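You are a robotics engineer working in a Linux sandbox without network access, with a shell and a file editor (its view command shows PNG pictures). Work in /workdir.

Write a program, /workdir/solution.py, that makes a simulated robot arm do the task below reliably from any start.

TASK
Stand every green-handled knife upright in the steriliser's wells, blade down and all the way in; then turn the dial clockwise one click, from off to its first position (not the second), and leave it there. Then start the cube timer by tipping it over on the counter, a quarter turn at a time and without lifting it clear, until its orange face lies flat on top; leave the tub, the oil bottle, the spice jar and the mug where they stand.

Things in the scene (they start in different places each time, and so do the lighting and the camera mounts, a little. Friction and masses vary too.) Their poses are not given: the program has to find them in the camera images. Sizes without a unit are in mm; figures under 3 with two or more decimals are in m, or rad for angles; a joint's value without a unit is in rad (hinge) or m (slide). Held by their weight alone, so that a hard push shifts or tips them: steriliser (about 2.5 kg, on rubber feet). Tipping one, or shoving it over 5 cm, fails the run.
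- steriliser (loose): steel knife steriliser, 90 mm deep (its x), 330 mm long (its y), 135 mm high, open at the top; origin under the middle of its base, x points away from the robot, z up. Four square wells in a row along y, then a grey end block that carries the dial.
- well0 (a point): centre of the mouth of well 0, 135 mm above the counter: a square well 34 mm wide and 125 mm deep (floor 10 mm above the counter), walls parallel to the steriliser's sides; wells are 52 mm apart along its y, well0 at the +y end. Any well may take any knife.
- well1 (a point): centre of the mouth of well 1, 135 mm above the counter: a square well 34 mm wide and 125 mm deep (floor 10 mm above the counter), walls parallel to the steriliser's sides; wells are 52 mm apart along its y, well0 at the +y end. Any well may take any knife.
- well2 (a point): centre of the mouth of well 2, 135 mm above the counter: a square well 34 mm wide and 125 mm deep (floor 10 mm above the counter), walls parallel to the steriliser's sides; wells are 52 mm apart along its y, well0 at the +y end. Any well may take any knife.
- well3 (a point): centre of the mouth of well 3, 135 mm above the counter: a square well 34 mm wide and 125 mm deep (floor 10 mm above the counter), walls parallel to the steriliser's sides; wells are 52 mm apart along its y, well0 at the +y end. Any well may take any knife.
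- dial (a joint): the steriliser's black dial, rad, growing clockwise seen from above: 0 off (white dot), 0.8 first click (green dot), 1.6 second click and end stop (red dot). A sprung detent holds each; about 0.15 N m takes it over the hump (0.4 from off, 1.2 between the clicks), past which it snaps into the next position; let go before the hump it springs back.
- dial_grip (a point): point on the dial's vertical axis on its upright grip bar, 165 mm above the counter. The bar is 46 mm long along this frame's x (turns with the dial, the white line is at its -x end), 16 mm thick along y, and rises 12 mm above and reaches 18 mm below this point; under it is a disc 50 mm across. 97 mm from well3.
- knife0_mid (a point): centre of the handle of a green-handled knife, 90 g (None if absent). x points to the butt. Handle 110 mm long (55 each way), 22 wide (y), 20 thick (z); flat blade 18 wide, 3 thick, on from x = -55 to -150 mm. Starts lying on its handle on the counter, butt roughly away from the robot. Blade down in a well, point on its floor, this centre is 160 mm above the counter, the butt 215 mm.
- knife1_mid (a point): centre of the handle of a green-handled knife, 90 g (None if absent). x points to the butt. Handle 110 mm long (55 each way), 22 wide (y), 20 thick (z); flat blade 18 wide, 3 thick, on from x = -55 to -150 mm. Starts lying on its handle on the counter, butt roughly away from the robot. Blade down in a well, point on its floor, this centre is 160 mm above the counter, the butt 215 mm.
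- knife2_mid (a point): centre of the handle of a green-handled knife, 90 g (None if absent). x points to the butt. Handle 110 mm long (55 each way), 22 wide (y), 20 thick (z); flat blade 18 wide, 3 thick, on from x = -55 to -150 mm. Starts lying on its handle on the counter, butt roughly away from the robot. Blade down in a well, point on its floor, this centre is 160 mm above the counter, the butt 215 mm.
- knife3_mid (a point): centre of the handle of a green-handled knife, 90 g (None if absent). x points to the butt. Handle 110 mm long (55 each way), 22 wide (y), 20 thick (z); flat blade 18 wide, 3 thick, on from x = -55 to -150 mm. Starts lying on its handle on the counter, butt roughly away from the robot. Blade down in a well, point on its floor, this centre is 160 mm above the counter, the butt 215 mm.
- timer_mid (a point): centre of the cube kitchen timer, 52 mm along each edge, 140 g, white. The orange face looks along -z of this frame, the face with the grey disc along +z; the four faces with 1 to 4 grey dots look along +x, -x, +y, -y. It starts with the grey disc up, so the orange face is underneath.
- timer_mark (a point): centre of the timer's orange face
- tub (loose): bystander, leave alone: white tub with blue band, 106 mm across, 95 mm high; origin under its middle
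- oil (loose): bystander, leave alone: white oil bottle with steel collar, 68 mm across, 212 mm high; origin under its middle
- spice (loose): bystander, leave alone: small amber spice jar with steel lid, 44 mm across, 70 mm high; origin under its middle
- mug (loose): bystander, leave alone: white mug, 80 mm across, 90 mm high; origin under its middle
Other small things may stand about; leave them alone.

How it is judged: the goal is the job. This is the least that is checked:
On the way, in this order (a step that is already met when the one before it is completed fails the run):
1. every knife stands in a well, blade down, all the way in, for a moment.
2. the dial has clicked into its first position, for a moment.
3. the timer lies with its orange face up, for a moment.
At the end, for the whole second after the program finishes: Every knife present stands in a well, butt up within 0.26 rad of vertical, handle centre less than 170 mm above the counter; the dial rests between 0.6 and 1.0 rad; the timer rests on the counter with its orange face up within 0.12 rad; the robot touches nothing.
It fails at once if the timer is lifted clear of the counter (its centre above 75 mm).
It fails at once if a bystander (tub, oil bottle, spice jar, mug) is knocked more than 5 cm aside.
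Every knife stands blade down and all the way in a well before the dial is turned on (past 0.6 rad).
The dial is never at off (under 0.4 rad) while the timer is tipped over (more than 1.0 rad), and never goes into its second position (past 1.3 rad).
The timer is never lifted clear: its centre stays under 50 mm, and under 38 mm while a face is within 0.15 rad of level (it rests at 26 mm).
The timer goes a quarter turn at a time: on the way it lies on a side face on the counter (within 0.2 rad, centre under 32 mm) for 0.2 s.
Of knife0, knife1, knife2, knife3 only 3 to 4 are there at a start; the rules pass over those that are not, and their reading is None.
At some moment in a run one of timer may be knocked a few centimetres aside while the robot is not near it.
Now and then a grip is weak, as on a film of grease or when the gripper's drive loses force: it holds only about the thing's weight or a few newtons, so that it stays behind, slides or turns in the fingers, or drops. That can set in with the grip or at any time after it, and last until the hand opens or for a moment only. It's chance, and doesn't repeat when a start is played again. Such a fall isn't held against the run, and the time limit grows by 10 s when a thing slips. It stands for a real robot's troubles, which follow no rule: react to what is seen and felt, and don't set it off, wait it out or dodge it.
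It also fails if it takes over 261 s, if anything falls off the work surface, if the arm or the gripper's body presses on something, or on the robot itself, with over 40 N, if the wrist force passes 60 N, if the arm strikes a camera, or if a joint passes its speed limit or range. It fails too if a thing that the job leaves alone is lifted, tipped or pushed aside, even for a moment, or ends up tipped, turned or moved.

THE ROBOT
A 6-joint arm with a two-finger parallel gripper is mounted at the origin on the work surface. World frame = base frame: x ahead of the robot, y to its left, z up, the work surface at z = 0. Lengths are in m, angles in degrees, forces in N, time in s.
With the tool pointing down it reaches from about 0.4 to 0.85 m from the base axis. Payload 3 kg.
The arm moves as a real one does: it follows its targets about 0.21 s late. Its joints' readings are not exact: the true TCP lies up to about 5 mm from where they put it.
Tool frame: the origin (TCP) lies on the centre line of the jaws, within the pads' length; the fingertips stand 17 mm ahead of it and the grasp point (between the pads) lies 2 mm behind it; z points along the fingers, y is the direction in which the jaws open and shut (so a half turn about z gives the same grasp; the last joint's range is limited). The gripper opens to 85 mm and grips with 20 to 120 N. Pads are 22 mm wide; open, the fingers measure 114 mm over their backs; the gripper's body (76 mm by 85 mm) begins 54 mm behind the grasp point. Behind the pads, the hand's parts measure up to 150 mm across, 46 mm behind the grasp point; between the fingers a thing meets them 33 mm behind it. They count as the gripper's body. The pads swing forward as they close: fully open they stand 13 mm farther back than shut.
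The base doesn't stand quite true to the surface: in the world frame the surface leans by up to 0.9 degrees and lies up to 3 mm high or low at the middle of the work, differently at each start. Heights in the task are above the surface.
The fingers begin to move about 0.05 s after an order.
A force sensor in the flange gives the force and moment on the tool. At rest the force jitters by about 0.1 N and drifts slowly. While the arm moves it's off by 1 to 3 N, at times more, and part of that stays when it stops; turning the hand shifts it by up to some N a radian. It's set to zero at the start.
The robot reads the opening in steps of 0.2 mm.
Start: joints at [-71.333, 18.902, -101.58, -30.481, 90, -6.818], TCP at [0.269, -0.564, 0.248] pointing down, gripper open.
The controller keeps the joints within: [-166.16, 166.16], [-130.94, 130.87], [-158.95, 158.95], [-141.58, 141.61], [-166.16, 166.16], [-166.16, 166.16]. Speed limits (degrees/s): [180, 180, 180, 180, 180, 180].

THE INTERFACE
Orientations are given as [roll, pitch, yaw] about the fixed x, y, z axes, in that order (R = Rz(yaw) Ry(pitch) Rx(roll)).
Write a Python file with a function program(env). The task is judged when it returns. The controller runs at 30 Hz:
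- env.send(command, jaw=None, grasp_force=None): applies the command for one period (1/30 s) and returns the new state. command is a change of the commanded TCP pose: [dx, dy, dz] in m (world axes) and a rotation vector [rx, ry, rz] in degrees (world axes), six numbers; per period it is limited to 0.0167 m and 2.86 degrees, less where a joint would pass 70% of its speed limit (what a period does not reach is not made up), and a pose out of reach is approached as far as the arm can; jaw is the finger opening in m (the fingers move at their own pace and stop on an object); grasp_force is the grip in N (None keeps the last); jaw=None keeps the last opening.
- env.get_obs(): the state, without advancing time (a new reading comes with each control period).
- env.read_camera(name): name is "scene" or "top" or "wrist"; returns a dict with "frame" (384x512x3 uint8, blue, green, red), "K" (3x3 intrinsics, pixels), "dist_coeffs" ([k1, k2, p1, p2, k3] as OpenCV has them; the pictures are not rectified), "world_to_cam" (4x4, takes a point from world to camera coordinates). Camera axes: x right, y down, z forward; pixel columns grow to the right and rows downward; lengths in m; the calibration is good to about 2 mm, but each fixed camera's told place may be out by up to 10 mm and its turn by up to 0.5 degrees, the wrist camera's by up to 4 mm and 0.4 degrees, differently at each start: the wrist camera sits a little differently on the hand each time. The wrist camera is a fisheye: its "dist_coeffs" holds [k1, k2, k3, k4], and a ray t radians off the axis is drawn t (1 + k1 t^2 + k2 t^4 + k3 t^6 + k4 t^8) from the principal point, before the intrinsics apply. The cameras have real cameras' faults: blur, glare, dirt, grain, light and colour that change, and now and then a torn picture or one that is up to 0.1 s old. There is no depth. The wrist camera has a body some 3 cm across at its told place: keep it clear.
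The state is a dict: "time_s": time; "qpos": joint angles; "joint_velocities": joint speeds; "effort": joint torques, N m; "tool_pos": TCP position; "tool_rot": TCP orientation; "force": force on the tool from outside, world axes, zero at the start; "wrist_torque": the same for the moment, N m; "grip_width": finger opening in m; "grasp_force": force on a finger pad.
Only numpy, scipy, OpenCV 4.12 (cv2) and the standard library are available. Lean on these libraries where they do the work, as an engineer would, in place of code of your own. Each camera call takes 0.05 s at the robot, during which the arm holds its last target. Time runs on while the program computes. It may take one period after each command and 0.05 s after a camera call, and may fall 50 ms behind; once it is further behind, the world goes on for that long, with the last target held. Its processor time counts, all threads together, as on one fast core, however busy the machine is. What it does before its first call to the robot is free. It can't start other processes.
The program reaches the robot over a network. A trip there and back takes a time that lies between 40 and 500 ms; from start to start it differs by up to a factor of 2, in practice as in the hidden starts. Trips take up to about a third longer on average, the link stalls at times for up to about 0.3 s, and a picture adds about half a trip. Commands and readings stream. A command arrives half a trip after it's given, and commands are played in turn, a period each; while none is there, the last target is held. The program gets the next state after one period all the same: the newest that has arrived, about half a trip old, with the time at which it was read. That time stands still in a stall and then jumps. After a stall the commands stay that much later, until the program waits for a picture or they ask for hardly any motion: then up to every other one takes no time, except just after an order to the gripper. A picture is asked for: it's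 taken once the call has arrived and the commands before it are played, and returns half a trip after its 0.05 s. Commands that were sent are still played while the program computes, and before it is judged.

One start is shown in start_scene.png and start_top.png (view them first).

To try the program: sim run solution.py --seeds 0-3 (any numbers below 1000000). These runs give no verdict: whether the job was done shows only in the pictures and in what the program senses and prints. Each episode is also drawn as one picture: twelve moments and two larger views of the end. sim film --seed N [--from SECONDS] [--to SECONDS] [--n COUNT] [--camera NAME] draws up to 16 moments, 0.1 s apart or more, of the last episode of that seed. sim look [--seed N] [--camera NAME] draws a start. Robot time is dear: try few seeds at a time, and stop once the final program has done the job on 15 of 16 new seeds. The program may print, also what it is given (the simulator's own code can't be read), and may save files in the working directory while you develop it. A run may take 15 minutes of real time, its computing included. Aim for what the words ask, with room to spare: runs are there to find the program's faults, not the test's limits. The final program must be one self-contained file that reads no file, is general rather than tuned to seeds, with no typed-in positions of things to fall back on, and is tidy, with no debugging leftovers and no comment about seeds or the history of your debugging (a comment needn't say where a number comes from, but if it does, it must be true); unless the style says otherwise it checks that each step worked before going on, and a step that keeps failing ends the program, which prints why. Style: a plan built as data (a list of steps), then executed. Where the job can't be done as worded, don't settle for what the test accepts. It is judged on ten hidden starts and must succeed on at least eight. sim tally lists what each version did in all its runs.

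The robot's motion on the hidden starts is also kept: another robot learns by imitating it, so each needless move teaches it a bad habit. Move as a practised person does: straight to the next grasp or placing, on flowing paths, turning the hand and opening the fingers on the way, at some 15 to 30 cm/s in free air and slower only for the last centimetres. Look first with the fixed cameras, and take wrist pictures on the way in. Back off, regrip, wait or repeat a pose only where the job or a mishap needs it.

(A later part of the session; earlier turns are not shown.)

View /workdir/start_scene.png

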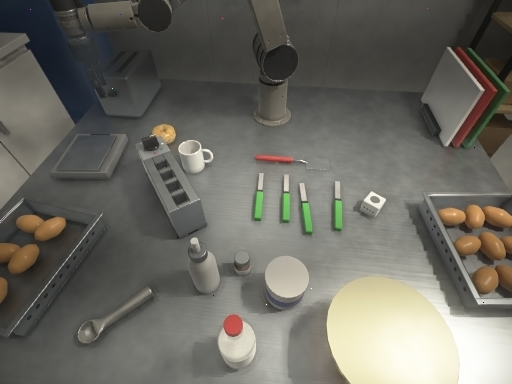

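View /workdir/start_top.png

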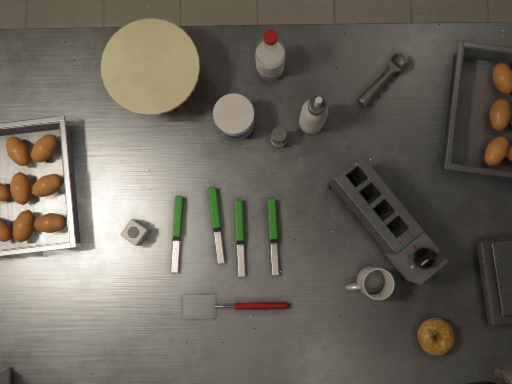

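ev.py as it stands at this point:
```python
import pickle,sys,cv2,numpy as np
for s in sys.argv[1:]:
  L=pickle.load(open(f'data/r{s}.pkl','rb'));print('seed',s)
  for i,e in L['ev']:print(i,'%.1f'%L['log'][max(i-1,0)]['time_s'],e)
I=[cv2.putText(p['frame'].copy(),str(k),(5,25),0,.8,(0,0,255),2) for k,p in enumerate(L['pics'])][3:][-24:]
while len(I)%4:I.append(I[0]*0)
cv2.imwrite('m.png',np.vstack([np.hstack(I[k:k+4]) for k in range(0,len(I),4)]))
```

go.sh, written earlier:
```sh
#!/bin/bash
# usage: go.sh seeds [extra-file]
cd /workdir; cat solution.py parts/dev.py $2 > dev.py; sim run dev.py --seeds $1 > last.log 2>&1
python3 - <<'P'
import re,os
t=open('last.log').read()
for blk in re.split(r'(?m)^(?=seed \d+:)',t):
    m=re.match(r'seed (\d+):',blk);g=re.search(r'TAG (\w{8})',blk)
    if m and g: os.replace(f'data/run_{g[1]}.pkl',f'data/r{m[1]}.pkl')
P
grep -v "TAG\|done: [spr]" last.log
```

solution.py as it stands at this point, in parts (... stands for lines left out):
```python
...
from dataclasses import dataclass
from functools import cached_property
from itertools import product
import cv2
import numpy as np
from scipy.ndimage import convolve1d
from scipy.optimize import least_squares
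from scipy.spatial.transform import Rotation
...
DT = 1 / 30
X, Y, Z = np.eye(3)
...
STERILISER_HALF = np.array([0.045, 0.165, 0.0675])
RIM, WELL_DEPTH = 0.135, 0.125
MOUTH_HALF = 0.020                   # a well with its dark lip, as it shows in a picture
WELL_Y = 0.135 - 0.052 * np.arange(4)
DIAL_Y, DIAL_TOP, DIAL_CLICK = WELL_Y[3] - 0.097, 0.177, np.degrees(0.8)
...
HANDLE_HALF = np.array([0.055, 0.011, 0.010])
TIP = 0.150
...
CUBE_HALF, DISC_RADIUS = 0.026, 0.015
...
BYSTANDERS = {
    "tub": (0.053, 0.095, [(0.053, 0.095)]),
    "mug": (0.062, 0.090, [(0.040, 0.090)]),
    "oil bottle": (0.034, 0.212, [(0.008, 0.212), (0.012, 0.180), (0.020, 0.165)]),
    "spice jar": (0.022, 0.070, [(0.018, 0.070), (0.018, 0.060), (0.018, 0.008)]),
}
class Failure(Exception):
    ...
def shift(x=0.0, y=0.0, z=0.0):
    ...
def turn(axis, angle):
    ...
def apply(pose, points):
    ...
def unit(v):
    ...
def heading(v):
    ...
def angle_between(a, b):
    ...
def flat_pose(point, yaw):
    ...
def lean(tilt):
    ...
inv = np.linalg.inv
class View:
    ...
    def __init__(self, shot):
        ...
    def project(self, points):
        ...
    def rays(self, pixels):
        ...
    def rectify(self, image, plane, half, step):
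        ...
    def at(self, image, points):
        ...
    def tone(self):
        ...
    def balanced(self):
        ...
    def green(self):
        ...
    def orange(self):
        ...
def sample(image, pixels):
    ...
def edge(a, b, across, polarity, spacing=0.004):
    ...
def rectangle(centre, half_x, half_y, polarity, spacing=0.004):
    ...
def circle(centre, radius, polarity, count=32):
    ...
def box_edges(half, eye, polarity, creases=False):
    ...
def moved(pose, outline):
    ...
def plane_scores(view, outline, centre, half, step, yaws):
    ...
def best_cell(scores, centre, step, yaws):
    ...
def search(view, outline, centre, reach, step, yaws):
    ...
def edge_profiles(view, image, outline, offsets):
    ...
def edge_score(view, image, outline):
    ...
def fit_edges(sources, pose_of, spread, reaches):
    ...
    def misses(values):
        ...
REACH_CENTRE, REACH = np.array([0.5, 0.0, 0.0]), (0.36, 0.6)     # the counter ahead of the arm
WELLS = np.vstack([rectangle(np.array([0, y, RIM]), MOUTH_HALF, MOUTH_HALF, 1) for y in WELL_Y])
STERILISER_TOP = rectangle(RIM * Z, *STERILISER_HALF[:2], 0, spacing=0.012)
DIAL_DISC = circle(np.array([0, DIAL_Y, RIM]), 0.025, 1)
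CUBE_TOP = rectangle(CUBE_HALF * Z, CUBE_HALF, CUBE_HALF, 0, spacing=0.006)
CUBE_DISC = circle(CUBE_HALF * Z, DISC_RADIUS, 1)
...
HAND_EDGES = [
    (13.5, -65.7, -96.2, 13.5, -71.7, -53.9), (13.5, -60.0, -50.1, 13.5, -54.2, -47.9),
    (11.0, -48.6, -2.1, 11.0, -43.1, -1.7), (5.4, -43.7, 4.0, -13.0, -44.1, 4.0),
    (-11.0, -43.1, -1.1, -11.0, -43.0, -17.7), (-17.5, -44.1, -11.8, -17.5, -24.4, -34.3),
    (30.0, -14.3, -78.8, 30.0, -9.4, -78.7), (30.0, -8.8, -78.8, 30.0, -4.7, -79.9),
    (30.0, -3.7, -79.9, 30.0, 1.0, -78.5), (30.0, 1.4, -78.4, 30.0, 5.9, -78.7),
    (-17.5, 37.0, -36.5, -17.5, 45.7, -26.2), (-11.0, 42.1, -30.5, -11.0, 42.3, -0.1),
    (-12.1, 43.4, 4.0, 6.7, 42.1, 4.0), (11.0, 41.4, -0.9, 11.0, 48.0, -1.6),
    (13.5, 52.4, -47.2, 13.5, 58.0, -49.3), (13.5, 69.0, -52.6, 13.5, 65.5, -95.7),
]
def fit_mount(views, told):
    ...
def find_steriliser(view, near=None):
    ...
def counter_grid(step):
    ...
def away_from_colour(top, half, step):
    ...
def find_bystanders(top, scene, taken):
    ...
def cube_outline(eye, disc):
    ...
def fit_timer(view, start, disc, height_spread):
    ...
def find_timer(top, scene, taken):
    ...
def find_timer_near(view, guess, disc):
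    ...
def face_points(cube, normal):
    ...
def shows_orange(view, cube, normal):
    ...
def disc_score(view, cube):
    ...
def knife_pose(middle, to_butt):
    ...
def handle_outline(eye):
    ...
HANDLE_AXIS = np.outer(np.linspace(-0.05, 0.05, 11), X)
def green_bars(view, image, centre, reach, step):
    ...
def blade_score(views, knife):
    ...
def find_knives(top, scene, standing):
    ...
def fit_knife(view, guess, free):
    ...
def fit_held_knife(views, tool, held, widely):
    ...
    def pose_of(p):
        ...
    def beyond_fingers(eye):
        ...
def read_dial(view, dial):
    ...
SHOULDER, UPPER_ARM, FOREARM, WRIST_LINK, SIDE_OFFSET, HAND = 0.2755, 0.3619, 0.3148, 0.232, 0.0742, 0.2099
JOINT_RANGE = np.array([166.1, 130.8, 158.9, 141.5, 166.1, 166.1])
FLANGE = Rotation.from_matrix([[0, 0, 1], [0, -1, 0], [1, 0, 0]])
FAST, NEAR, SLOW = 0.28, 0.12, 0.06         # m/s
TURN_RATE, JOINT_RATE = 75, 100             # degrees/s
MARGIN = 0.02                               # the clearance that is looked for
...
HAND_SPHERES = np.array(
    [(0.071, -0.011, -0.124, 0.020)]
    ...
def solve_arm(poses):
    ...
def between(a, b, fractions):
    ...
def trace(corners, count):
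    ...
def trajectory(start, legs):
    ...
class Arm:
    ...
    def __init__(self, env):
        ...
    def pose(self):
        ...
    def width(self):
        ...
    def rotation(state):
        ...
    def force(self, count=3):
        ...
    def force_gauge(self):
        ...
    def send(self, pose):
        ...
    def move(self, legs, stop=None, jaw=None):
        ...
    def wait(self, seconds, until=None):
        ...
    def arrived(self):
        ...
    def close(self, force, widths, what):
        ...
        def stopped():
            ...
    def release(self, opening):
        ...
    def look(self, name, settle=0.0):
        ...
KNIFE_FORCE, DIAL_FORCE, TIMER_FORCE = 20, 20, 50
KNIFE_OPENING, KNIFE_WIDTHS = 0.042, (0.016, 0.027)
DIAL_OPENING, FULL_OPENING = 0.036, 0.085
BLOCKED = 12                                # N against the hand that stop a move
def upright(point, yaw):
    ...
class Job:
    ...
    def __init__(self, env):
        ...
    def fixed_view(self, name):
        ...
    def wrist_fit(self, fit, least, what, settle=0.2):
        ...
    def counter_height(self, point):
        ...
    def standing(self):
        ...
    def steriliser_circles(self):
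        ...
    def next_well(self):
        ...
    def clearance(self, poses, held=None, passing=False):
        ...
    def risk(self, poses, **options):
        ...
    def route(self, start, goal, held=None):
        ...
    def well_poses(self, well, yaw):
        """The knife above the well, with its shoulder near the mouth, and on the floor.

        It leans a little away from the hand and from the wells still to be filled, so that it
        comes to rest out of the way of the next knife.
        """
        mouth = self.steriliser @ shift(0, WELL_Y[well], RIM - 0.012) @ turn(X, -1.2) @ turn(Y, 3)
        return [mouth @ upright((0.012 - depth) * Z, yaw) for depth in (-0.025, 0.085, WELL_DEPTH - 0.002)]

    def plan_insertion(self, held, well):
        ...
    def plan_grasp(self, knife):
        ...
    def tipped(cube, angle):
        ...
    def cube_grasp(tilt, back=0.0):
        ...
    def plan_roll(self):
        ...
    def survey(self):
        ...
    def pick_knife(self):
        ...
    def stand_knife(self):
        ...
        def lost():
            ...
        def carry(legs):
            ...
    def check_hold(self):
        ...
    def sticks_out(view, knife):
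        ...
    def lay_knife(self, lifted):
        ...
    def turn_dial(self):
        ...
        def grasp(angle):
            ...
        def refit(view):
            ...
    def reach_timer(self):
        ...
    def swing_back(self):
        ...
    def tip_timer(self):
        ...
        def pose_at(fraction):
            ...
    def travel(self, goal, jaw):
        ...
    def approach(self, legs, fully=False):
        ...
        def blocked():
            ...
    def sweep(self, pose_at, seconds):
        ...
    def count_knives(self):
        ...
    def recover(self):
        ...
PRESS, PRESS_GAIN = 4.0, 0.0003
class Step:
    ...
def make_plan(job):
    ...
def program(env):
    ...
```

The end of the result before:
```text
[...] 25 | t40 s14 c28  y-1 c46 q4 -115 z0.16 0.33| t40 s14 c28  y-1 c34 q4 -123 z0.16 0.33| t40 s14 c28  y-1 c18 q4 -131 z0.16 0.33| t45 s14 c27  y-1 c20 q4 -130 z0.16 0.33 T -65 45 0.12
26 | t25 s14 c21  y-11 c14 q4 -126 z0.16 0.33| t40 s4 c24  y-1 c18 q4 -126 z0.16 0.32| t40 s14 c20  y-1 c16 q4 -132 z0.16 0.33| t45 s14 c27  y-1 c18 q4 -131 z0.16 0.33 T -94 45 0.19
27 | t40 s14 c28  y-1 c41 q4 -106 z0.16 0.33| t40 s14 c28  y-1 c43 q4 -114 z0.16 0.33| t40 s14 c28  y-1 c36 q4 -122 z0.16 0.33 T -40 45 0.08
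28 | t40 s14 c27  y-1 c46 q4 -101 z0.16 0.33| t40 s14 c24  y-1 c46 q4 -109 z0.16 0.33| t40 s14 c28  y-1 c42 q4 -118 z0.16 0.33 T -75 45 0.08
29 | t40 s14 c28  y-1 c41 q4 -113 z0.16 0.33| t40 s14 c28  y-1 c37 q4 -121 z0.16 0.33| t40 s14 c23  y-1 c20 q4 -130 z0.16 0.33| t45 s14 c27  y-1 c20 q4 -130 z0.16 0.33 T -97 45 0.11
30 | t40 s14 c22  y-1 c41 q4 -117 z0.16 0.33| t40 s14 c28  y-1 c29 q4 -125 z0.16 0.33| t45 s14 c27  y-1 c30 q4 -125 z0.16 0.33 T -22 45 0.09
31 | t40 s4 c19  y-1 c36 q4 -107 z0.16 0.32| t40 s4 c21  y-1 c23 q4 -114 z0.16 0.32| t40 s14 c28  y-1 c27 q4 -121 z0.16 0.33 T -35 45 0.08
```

```bash
cd /workdir; time ./go.sh 0; python3 ev.py 0
```

View /workdir/m.png

```text
seed 0: ran (14.22 s, 0.52 s of it while the program computed)
  peaks (forces smoothed over 0.04 s; joint_speed as a share of its limit): {'wrist_N': 38.1, 'joint_speed': 0.41}
  printed:
     12.9 failed: stand knife 1 in a well: the hand ran into something on its way in
seed 0 drawn, picture: /workdir/pics/film_34_0.png
1 run
seed 0
0 1.0    find_steriliser #2 [ 539.  -310.7    0. ] [  0.    0.  -66.2] 0.96
0 1.0    find_steriliser #2 [ 531.4 -315.2    0. ] [  0.   0. -66.] 0.93
0 1.0    find_timer #2 [486.1 364.1  26. ] [ 0.   0.  83.9] 0.85
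0 1.0    find_knives #2 [548.5  90.4  10. ] [ 0.   0.  -7.1] [564.  152.5  10. ] [0.  0.  5.2] [563.3   8.7  10. ] [ 0.   0.  -3.2] [569.3 243.5  10. ] [  0.    0.  -10.9]
65 3.1    fit_mount #3 [  72.4  -12.5 -124.4] [-16.2   0.1  90. ]
65 3.1    find_steriliser #3 [ 539.9 -311.1    4.1] [  0.    0.  -66.3] 0.80
65 3.1 done: survey the counter
116 5.0    fit_knife #4 [561.6   8.   13.4] [-0.   0.  -2.2] 0.94
166 6.8 done: pick up knife 1
233 9.0    fit_held_knife #5 [-1.9  1.  -1.6] [ 0.  -3.2 -0. ] 0.95
344 12.9 failed: stand knife 1 in a well: the hand ran into something on its way in

real	0m23.691s
user	0m0.048s
sys	0m0.024s
```

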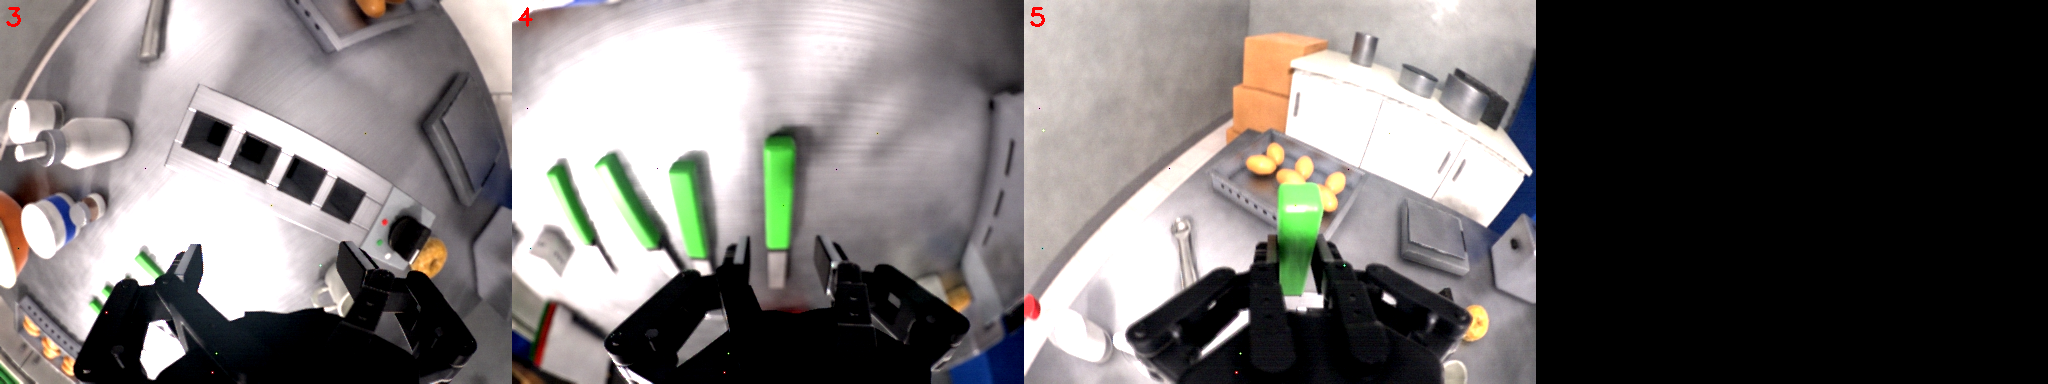

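```bash
cd /workdir; cat > tr.py <<'E'
import pickle,sys,numpy as np
np.set_printoptions(precision=1,suppress=True,linewidth=200,floatmode='fixed')
s,a,b,k=map(int,sys.argv[1:]);L=pickle.load(open(f'data/r{s}.pkl','rb'))['log']
for i in range(a,min(b,len(L)),k):
  o=L[i];print(i,'%.2f'%o['time_s'],o['cmd'][:3,3]*1e3,o['tool_pos']*1e3,o['force'],'w%.1f g%.0f'%(o['grip_width']*1e3,o['grasp_force']))
E
python3 tr.py 0 140 175 2; python3 tr.py 0 235 320 2; sim film --seed 0 --from 9 --to 12 --n 8
```

```text
140 5.94 [575.6   7.5  37.2] [576.7   7.2  56.3] [-7.9 -3.3  3.4] w41.9 g0
142 6.01 [575.6   7.5  33.4] [576.3   7.2  51.3] [-8.6 -2.4  3.6] w41.9 g0
144 6.08 [575.6   7.5  30.1] [576.1   7.2  46.7] [-8.7 -2.6  3.6] w41.9 g0
146 6.14 [575.6   7.5  27.7] [576.0   7.2  42.4] [-9.0 -3.1  3.7] w41.9 g0
148 6.21 [575.6   7.5  26.4] [575.8   7.2  38.4] [-9.0 -3.8  3.5] w41.9 g0
150 6.28 [575.6   7.5  26.0] [575.8   7.2  34.7] [-9.1 -3.1  3.3] w41.9 g0
152 6.34 [575.6   7.5  25.9] [575.7   7.2  31.7] [-8.7 -3.2  3.3] w41.9 g0
154 6.41 [575.6   7.5  25.9] [575.6   7.2  29.6] [-8.6 -3.3  3.3] w41.9 g0
156 6.47 [575.6   7.5  25.9] [575.6   7.2  28.2] [-9.0 -2.7  3.8] w41.9 g0
158 6.54 [575.6   7.5  25.9] [575.6   7.2  27.4] [-9.0 -3.3  3.5] w41.9 g0
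160 6.61 [575.6   7.5  25.9] [575.7   7.2  27.0] [-8.7 -3.0  3.1] w36.1 g0
162 6.67 [575.6   7.5  25.9] [575.7   7.2  26.8] [-8.9 -3.0  3.7] w26.2 g0
164 6.74 [575.6   7.5  25.9] [575.9   7.2  26.8] [-9.1 -3.2  5.8] w21.5 g22
166 6.81 [575.6   7.5  26.0] [575.9   7.2  26.8] [-8.8 -3.4  6.7] w21.5 g22
168 6.88 [575.6   7.5  26.7] [575.9   7.2  26.8] [-9.1 -3.4  6.7] w21.5 g22
170 6.94 [575.6   7.5  29.5] [575.8   7.2  26.8] [-8.9 -2.8  4.2] w21.5 g22
172 7.01 [575.6   7.4  35.5] [575.8   7.2  26.8] [-9.0 -3.1  3.0] w21.7 g13
174 7.08 [575.7   7.1  44.8] [575.8   7.2  26.8] [-9.0 -2.9  2.8] w21.7 g12
235 9.26 [ 666.5 -253.3  328.4] [ 667.3 -247.4  329.3] [ 1.6 -4.0 -6.8] w21.4 g26
237 9.32 [ 666.5 -253.3  328.2] [ 667.2 -249.3  329.2] [ 2.0 -3.6 -7.1] w21.4 g26
239 9.39 [ 666.5 -253.3  327.2] [ 667.0 -250.7  329.1] [ 1.3 -3.7 -7.2] w21.4 g26
241 9.46 [ 666.4 -253.2  324.3] [ 666.9 -251.7  329.0] [ 1.7 -4.2 -7.0] w21.4 g26
243 9.53 [ 666.2 -253.0  319.2] [ 666.7 -252.4  328.8] [ 2.2 -4.0 -7.4] w21.4 g26
245 9.59 [ 665.9 -252.7  312.3] [ 666.6 -252.8  328.0] [ 2.2 -4.2 -6.4] w21.4 g26
247 9.66 [ 665.6 -252.4  304.4] [ 666.5 -253.0  326.1] [ 2.1 -5.1 -6.2] w21.4 g26
249 9.72 [ 665.3 -252.1  296.5] [ 666.4 -253.1  322.6] [ 1.7 -4.4 -6.9] w21.4 g26
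251 9.79 [ 664.9 -251.7  288.5] [ 666.2 -253.0  317.6] [ 1.4 -3.8 -6.3] w21.4 g26
253 9.86 [ 664.6 -251.4  280.5] [ 665.9 -253.0  311.2] [ 1.0 -4.5 -6.5] w21.4 g26
255 9.93 [ 664.3 -251.1  272.5] [ 665.6 -252.9  304.1] [ 2.0 -4.0 -7.0] w21.4 g26
257 9.99 [ 664.0 -250.8  264.5] [ 665.2 -252.9  296.6] [ 0.9 -3.1 -7.4] w21.4 g26
259 10.06 [ 663.7 -250.5  256.5] [ 664.8 -252.8  288.9] [ 2.6 -3.0 -6.4] w21.4 g26
261 10.12 [ 663.3 -250.2  248.5] [ 664.4 -252.8  281.1] [ 2.4 -3.5 -7.5] w21.4 g26
263 10.19 [ 663.0 -249.8  240.5] [ 664.0 -252.7  273.2] [ 1.6 -3.2 -6.3] w21.4 g26
265 10.26 [ 662.7 -249.5  232.7] [ 663.6 -252.6  265.2] [ 0.7 -4.2 -7.3] w21.4 g26
267 10.32 [ 662.4 -249.2  225.5] [ 663.2 -252.6  257.3] [ 2.2 -4.2 -6.5] w21.4 g26
269 10.39 [ 662.1 -249.0  219.2] [ 662.8 -252.5  249.3] [ 1.9 -3.8 -7.6] w21.4 g26
271 10.46 [ 661.9 -248.8  214.0] [ 662.4 -252.4  241.5] [ 2.2 -4.0 -7.4] w21.4 g26
273 10.53 [ 661.8 -248.6  209.6] [ 662.0 -252.4  234.1] [ 1.7 -4.8 -6.4] w21.4 g26
275 10.59 [ 661.6 -248.5  205.6] [ 661.6 -252.3  227.2] [ 2.1 -4.5 -6.4] w21.4 g26
277 10.66 [ 661.4 -248.3  201.6] [ 661.6 -251.4  221.2] [ 2.9 -5.4 -6.4] w21.4 g26
279 10.72 [ 661.3 -248.1  197.6] [ 661.6 -250.6  215.9] [ 2.1 -4.8 -6.5] w21.4 g26
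281 10.79 [ 661.1 -248.0  193.6] [ 661.5 -249.9  211.1] [ 0.7 -5.3 -6.5] w21.4 g26
283 10.86 [ 661.0 -247.8  189.7] [ 661.5 -249.4  206.8] [ 1.5 -4.6 -6.7] w21.4 g26
285 10.93 [ 660.8 -247.7  186.1] [ 661.2 -249.1  204.5] [ 1.7 -0.9 11.9] w21.4 g27
287 10.99 [ 660.8 -247.6  184.6] [ 660.9 -249.0  203.7] [ 0.0  3.6 30.7] w21.4 g29
289 11.06 [ 660.8 -247.7  185.7] [ 660.7 -248.7  199.3] [ 0.5 -1.5 -5.1] w21.4 g26
291 11.12 [ 660.8 -247.9  189.4] [ 660.2 -248.6  192.0] [ 1.1 -3.8 -7.2] w21.4 g26
293 11.19 [ 660.9 -248.3  195.6] [ 660.2 -248.4  188.8] [ 1.3 -4.1 -7.6] w21.4 g26
295 11.26 [ 660.9 -248.7  202.2] [ 660.3 -248.2  188.1] [ 1.4 -4.8 -7.2] w21.4 g26
297 11.32 [ 661.0 -248.9  206.9] [ 660.4 -248.2  188.1] [ 1.2 -4.4 -7.1] w21.4 g26
299 11.39 [ 661.0 -249.1  208.8] [ 660.7 -248.2  190.2] [ 1.6 -4.4 -8.4] w21.4 g26
301 11.46 [ 661.0 -249.1  209.1] [ 661.3 -248.3  197.0] [ 0.7 -1.6 -7.8] w21.4 g26
303 11.53 [ 661.0 -249.1  209.2] [ 661.6 -248.4  201.8] [-0.2 -0.3 -8.5] w21.4 g26
305 11.59 [ 661.1 -249.1  210.3] [ 661.7 -248.4  205.0] [ 0.2 -0.4 -7.6] w21.4 g26
307 11.66 [ 661.2 -249.2  213.2] [ 661.7 -248.5  207.4] [ 2.0 -4.6 -6.7] w21.4 g26
309 11.72 [ 661.4 -249.4  218.3] [ 661.7 -248.5  208.8] [ 2.2 -4.7 -7.1] w21.4 g26
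311 11.79 [ 661.8 -249.6  225.2] [ 661.7 -248.5  210.1] [ 2.2 -4.5 -8.3] w21.4 g26
313 11.86 [ 662.1 -249.9  233.0] [ 661.7 -248.5  212.2] [ 1.6 -4.5 -7.6] w21.4 g26
315 11.93 [ 662.5 -250.2  241.0] [ 661.9 -248.5  215.8] [ 2.3 -4.9 -7.6] w21.4 g26
317 11.99 [ 662.9 -250.5  249.0] [ 662.1 -248.6  221.0] [ 2.1 -4.3 -8.0] w21.4 g26
319 12.06 [ 663.2 -250.8  257.0] [ 662.5 -248.7  227.4] [ 2.1 -3.5 -8.3] w21.4 g26
picture: /workdir/pics/part_0_0.png
```

```bash
cd /workdir; python3 - <<'E'
s=open('solution.py').read()
s=s.replace("""        mouth = self.steriliser @ shift(0, WELL_Y[well], RIM - 0.012) @ turn(X, -1.2) @ turn(Y, 3)
        return [mouth @ upright((0.012 - depth) * Z, yaw) for depth in (-0.025, 0.085, WELL_DEPTH - 0.002)]
""","""        blade = TIP - HANDLE_HALF[0]
        return [self.steriliser @ shift(0, WELL_Y[well], RIM + blade - depth) @ turn(X, -1) @ turn(Y, 2.5)
                @ upright(-blade * Z, yaw) for depth in (-0.025, blade - 0.012, WELL_DEPTH - 0.002)]
""")
open('solution.py','w').write(s)
E
cat > probe.py <<'E'

def _stand(self):
    arm,well=self.arm,self.next_well()
    v=arm.look('wrist');h,sh=fit_held_knife([v],v.pose@inv(self.mount),self.held,False);print('on counter',_fmt(inv(self.held)@h))
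    lifted=shift(z=.04)@arm.target;c,P=self.plan_insertion(self.held,well)
    arm.move([(lifted,NEAR*1.5)]+self.route(lifted,P[0],self.held))
    v=arm.look('wrist',.4);sc=self.fixed_view('scene');self.fixed_view('top');T=v.pose@inv(self.mount)
    if arm.width<.015: raise Failure('drop')
    h,sh=fit_held_knife([v],T,self.held,False);print('wrist',_fmt(inv(self.held)@h))
    K=T@self.held
    k,sh=fit_edges([(sc,sc.green,handle_outline),(sc,sc.tone,lambda e:np.vstack([edge([-0.068,y,0],[-TIP,y,0],Y,0) for y in(-.009,.009)]))],lambda p:K@shift(p[0],0,p[1])@turn(Y,p[2]),[.01,.01,8],(4,3,2));print('scene',_fmt(inv(K)@k),sh)
    nominal=self.held;c,P=self.plan_insertion(h,well)
    mid=shift(z=.020)@P[2];arm.move([(P[0],NEAR),(P[1],NEAR),(mid,.02)]);arm.wait(.8)
    S=self.steriliser;out=[];sc=self.fixed_view('scene')
    for ax in (1,0):
      for sg in (1,-1):
        d=sg*S[:3,ax];f0=arm.force(6)
        arm.move([(shift(*d*.016)@mid,.007)],lambda:(arm.force(2)-f0)@d<-1.5)
        out.append([1e3*(apply(inv(S)@arm.pose@x,-.055*X)-[0,WELL_Y[well],0])[ax] for x in (nominal,h)])
        arm.move([(mid,.05)]);arm.wait(.6)
    out=np.array(out);print('walls y+ y- x+ x- nominal',out[:,0],'fitted',out[:,1])
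    f0=arm.force(6);arm.move([(shift(z=.003)@P[2],.03),(shift(z=-.01)@P[2],.007)],lambda:(arm.force(2)-f0)[2]>3)
    print('floor',[round(1e3*apply(inv(S)@arm.pose@x,-TIP*X)[2]-10,1) for x in(nominal,h)])
    arm.move([(P[2],.05)]);arm.look('wrist');arm.release(.034);self.held=None;self.filled.append(well);self.way_out=P[2]@shift(z=-.065)
Job.stand_knife=_stand
E
time ./go.sh 0-2 probe.py; python3 ev.py 2 1 0 | grep -v "held\|wrist \|scene \|walls\|floor\|counter "
```

View /workdir/m.png

```text
seed 0: ran (135.66 s, 0.62 s of it while the program computed)
  peaks (forces smoothed over 0.04 s; joint_speed as a share of its limit): {'wrist_N': 33.99, 'joint_speed': 0.56}
  printed:
      6.8 on counter [ 0.2  0.9 -1. ] [ 0.  -0.8  0. ]
      9.6 wrist [-2.   1.  -0.7] [-0.  -0.8  0. ]
      9.6 scene [ 1.2  0.  -0.6] [-0.   0.9  0. ] 0.864406779661017
     23.8 walls y+ y- x+ x- nominal [ 6.  -5.6  7.8 -6.4] fitted [ 6.9 -4.6  9.1 -5. ]
     25.6 floor [np.float64(2.5), np.float64(0.3)]
     31.0 on counter [-0.2  0.1  1.8] [-0.   2.3 -0. ]
     34.0 wrist [-2.8  0.2  0.5] [0.  1.1 0. ]
     34.0 scene [5.6 0.  2.6] [-0.   0.8 -0. ] 0.9491525423728814
     50.7 walls y+ y- x+ x- nominal [  8.3  -5.4  17.3 -11. ] fitted [  8.4  -5.3  15.7 -12.7]
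     53.6 floor [np.float64(-3.7), np.float64(-6.3)]
     58.9 on counter [-1.   0.5  2. ] [-0.   2.4 -0. ]
     62.0 wrist [-2.8  0.2  0.1] [ 0.   0.8 -0. ]
     62.0 scene [4.1 0.  3.6] [-0.   1.9 -0. ] 0.9322033898305084
     78.6 walls y+ y- x+ x- nominal [  8.2  -5.3  16.6 -10.6] fitted [  8.4  -5.1  15.7 -11.5]
     81.4 floor [np.float64(-2.3), np.float64(-5.0)]
     87.2 on counter [-0.3  0.4  1.7] [ 0.   2.2 -0. ]
     90.6 wrist [-3.1  0.4  0.2] [-0.   1.1 -0. ]
     90.6 scene [ 5.4 -0.   1.4] [-0.  -0.1 -0. ] 0.923728813559322
    107.2 walls y+ y- x+ x- nominal [  8.4  -5.   17.  -10.5] fitted [  8.7  -4.6  15.7 -11.8]
    110.1 floor [np.float64(-3.7), np.float64(-6.7)]
    116.5 done: turn the dial one click
    126.6 done: tip the timer onto its side
    134.1 done: tip the timer orange face up
seed 1: stopped at 6.29 s: the force at the wrist passed 60 N (6.29 s, 0.51 s of it while the program computed)
  peaks (forces smoothed over 0.04 s; joint_speed as a share of its limit): {'wrist_N': 60.41, 'joint_speed': 0.24}
  printed:
seed 2: ran (95.13 s, 0.56 s of it while the program computed)
  peaks (forces smoothed over 0.04 s; joint_speed as a share of its limit): {'wrist_N': 20.57, 'joint_speed': 0.51}
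  printed:
      7.0 on counter [-0.   0.8  0.3] [ 0.  -1.5 -0. ]
      9.7 wrist [0.2 0.5 0.2] [-0.  -1.2  0. ]
      9.7 scene [0.6 0.  1.8] [-0.   1.1 -0. ] 0.8135593220338984
     24.0 walls y+ y- x+ x- nominal [ 7.3 -4.2  8.2 -6.4] fitted [ 7.8 -3.7  9.2 -5.4]
     26.8 floor [np.float64(-6.3), np.float64(-6.2)]
     32.1 on counter [-1.9  0.8  1.1] [ 0.  -0.1 -0. ]
     35.0 wrist [ 0.2  0.5 -0.7] [-0.  -3.7  0. ]
     35.0 scene [2.3 0.  1.2] [ 0.  -1.9  0. ] 0.9322033898305084
     52.4 walls y+ y- x+ x- nominal [  9.5  -4.3  11.4 -19.2] fitted [ 10.1  -3.8  15.6 -15. ]
     55.3 floor [np.float64(-6.1), np.float64(-6.7)]
     60.7 on counter [-1.8  0.6  1.4] [-0.   0.6 -0. ]
     63.9 wrist [-0.5  0.5 -0.4] [ 0.  -1.6 -0. ]
     63.9 scene [-0.4  0.   1.8] [-0.   0.7 -0. ] 0.8305084745762712
     81.2 walls y+ y- x+ x- nominal [  9.2  -4.7  13.6 -16.9] fitted [  9.7  -4.2  15.5 -15. ]
     84.0 floor [np.float64(-5.8), np.float64(-6.6)]
     89.8 on counter [-4.9  0.6  2.3] [-0.  3. -0.]
     93.3 failed: stand knife 4 in a well: drop
seed 0 drawn, picture: /workdir/pics/film_37_0.png
seed 1 drawn, picture: /workdir/pics/film_37_1.png
seed 2 drawn, picture: /workdir/pics/film_37_2.png
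3 run
seed 2
0 1.1    find_steriliser #2 [ 520.1 -308.1    0. ] [  0.    0.  -64.9] 0.94
0 1.1    find_steriliser #2 [ 515.2 -300.7   -0. ] [  0.    0.  -64.9] 0.91
0 1.1    find_timer #2 [458.1 387.1  26. ] [ 0.   0.  70.1] 0.99
0 1.1    find_knives #2 [547.5 166.6  10. ] [ 0.   0.  -6.9] [574.3 247.2  10. ] [0.  0.  3.4] [556.1   6.5  10. ] [ 0.   0.  -6.4] [540.1  85.5  10. ] [ 0.   0.  -7.6]
64 3.1    fit_mount #3 [  73.   -11.4 -125.7] [-16.2   0.1  90. ]
64 3.1    find_steriliser #3 [ 515.7 -311.     0.2] [  0.    0.  -65.4] 0.84
64 3.1 done: survey the counter
115 5.0    fit_knife #4 [546.7   3.4   7.3] [ 0.  -0.  -6.5] 1.00
168 7.0 done: pick up knife 1
764 27.8 done: stand knife 1 in a well
834 30.2    fit_knife #11 [530.   82.4   7.6] [ 0. -0. -9.] 1.00
887 32.1 done: pick up knife 2
1582 56.3 done: stand knife 2 in a well
1656 58.8    fit_knife #18 [538.1 163.2   8.8] [ 0.  -0.  -7.2] 1.00
1709 60.7 done: pick up knife 3
2409 85.0 done: stand knife 3 in a well
2495 87.9    fit_knife #25 [563.4 242.4   9.4] [-0.  -0.   2.1] 1.00
2548 89.8 done: pick up knife 4
2647 93.3 failed: stand knife 4 in a well: drop
seed 1
0 0.9    find_steriliser #2 [ 526.2 -269.6   -0. ] [  0.    0.  -52.3] 0.96
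0 0.9    find_steriliser #2 [ 543.5 -279.6   -0. ] [  0.    0.  -52.2] 0.87
0 0.9    find_timer #2 [510.5 384.3  26. ] [0.  0.  9.8] 1.00
0 0.9    find_knives #2 [521.2 249.3  10. ] [ 0.  0. -5.] [529.6   9.2  10. ] [ 0.   0.  -0.7] [541.6  81.3  10. ] [ 0.   0.  -0.2]
67 3.1    fit_mount #3 [  71.5   -8.5 -124.1] [-16.2   0.1  90. ]
67 3.1    find_steriliser #3 [ 533.2 -283.2    3.2] [  0.    0.  -52.9] 0.86
67 3.1 done: survey the counter
114 4.8    fit_knife #4 [515.2  -4.   -1.2] [-0.  -0.1 -1.8] 0.96
seed 0
0 1.0    find_steriliser #2 [ 539.  -310.7    0. ] [  0.    0.  -66.2] 0.96
0 1.0    find_steriliser #2 [ 531.4 -315.2    0. ] [  0.   0. -66.] 0.93
0 1.0    find_timer #2 [486.1 364.1  26. ] [ 0.   0.  83.9] 0.85
0 1.0    find_knives #2 [548.5  90.4  10. ] [ 0.   0.  -7.1] [564.  152.5  10. ] [0.  0.  5.2] [563.3   8.7  10. ] [ 0.   0.  -3.2] [569.3 243.5  10. ] [  0.    0.  -10.9]
65 3.2    fit_mount #3 [  72.4  -12.5 -124.4] [-16.2   0.1  90. ]
65 3.2    find_steriliser #3 [ 539.9 -311.1    4.1] [  0.    0.  -66.3] 0.80
65 3.2 done: survey the counter
116 5.0    fit_knife #4 [561.2   8.   13.3] [-0.   0.  -2.2] 0.95
166 6.8 done: pick up knife 1
728 26.5 done: stand knife 1 in a well
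803 29.0    fit_knife #11 [542.9  89.   10. ] [ 0.  -0.  -6.8] 0.97
856 31.0 done: pick up knife 2
1534 54.6 done: stand knife 2 in a well
1608 57.0    fit_knife #18 [559.  150.1  11.2] [0.  0.  3.8] 0.99
1659 58.9 done: pick up knife 3
2337 82.5 done: stand knife 3 in a well
2421 85.3    fit_knife #25 [559.6 242.4  12.3] [  0.    0.  -10.9] 0.96
2472 87.2 done: pick up knife 4
3162 111.1 done: stand knife 4 in a well
3218 112.9    find_knives #34 
3311 116.5    read_dial #35 42.50 4.64
3311 116.5 done: turn the dial one click
3425 120.6    find_timer_near #36 [501.8 307.1  27. ] [ 0.   0.  82.7] 0.62
3483 122.7 done: reach for the timer
3601 126.6    disc_score #37 0.67
3601 126.6 done: tip the timer onto its side
3664 128.8 done: swing the hand back
3822 134.1 done: tip the timer orange face up

real	2m44.287s
user	0m0.056s
sys	0m0.015s
```

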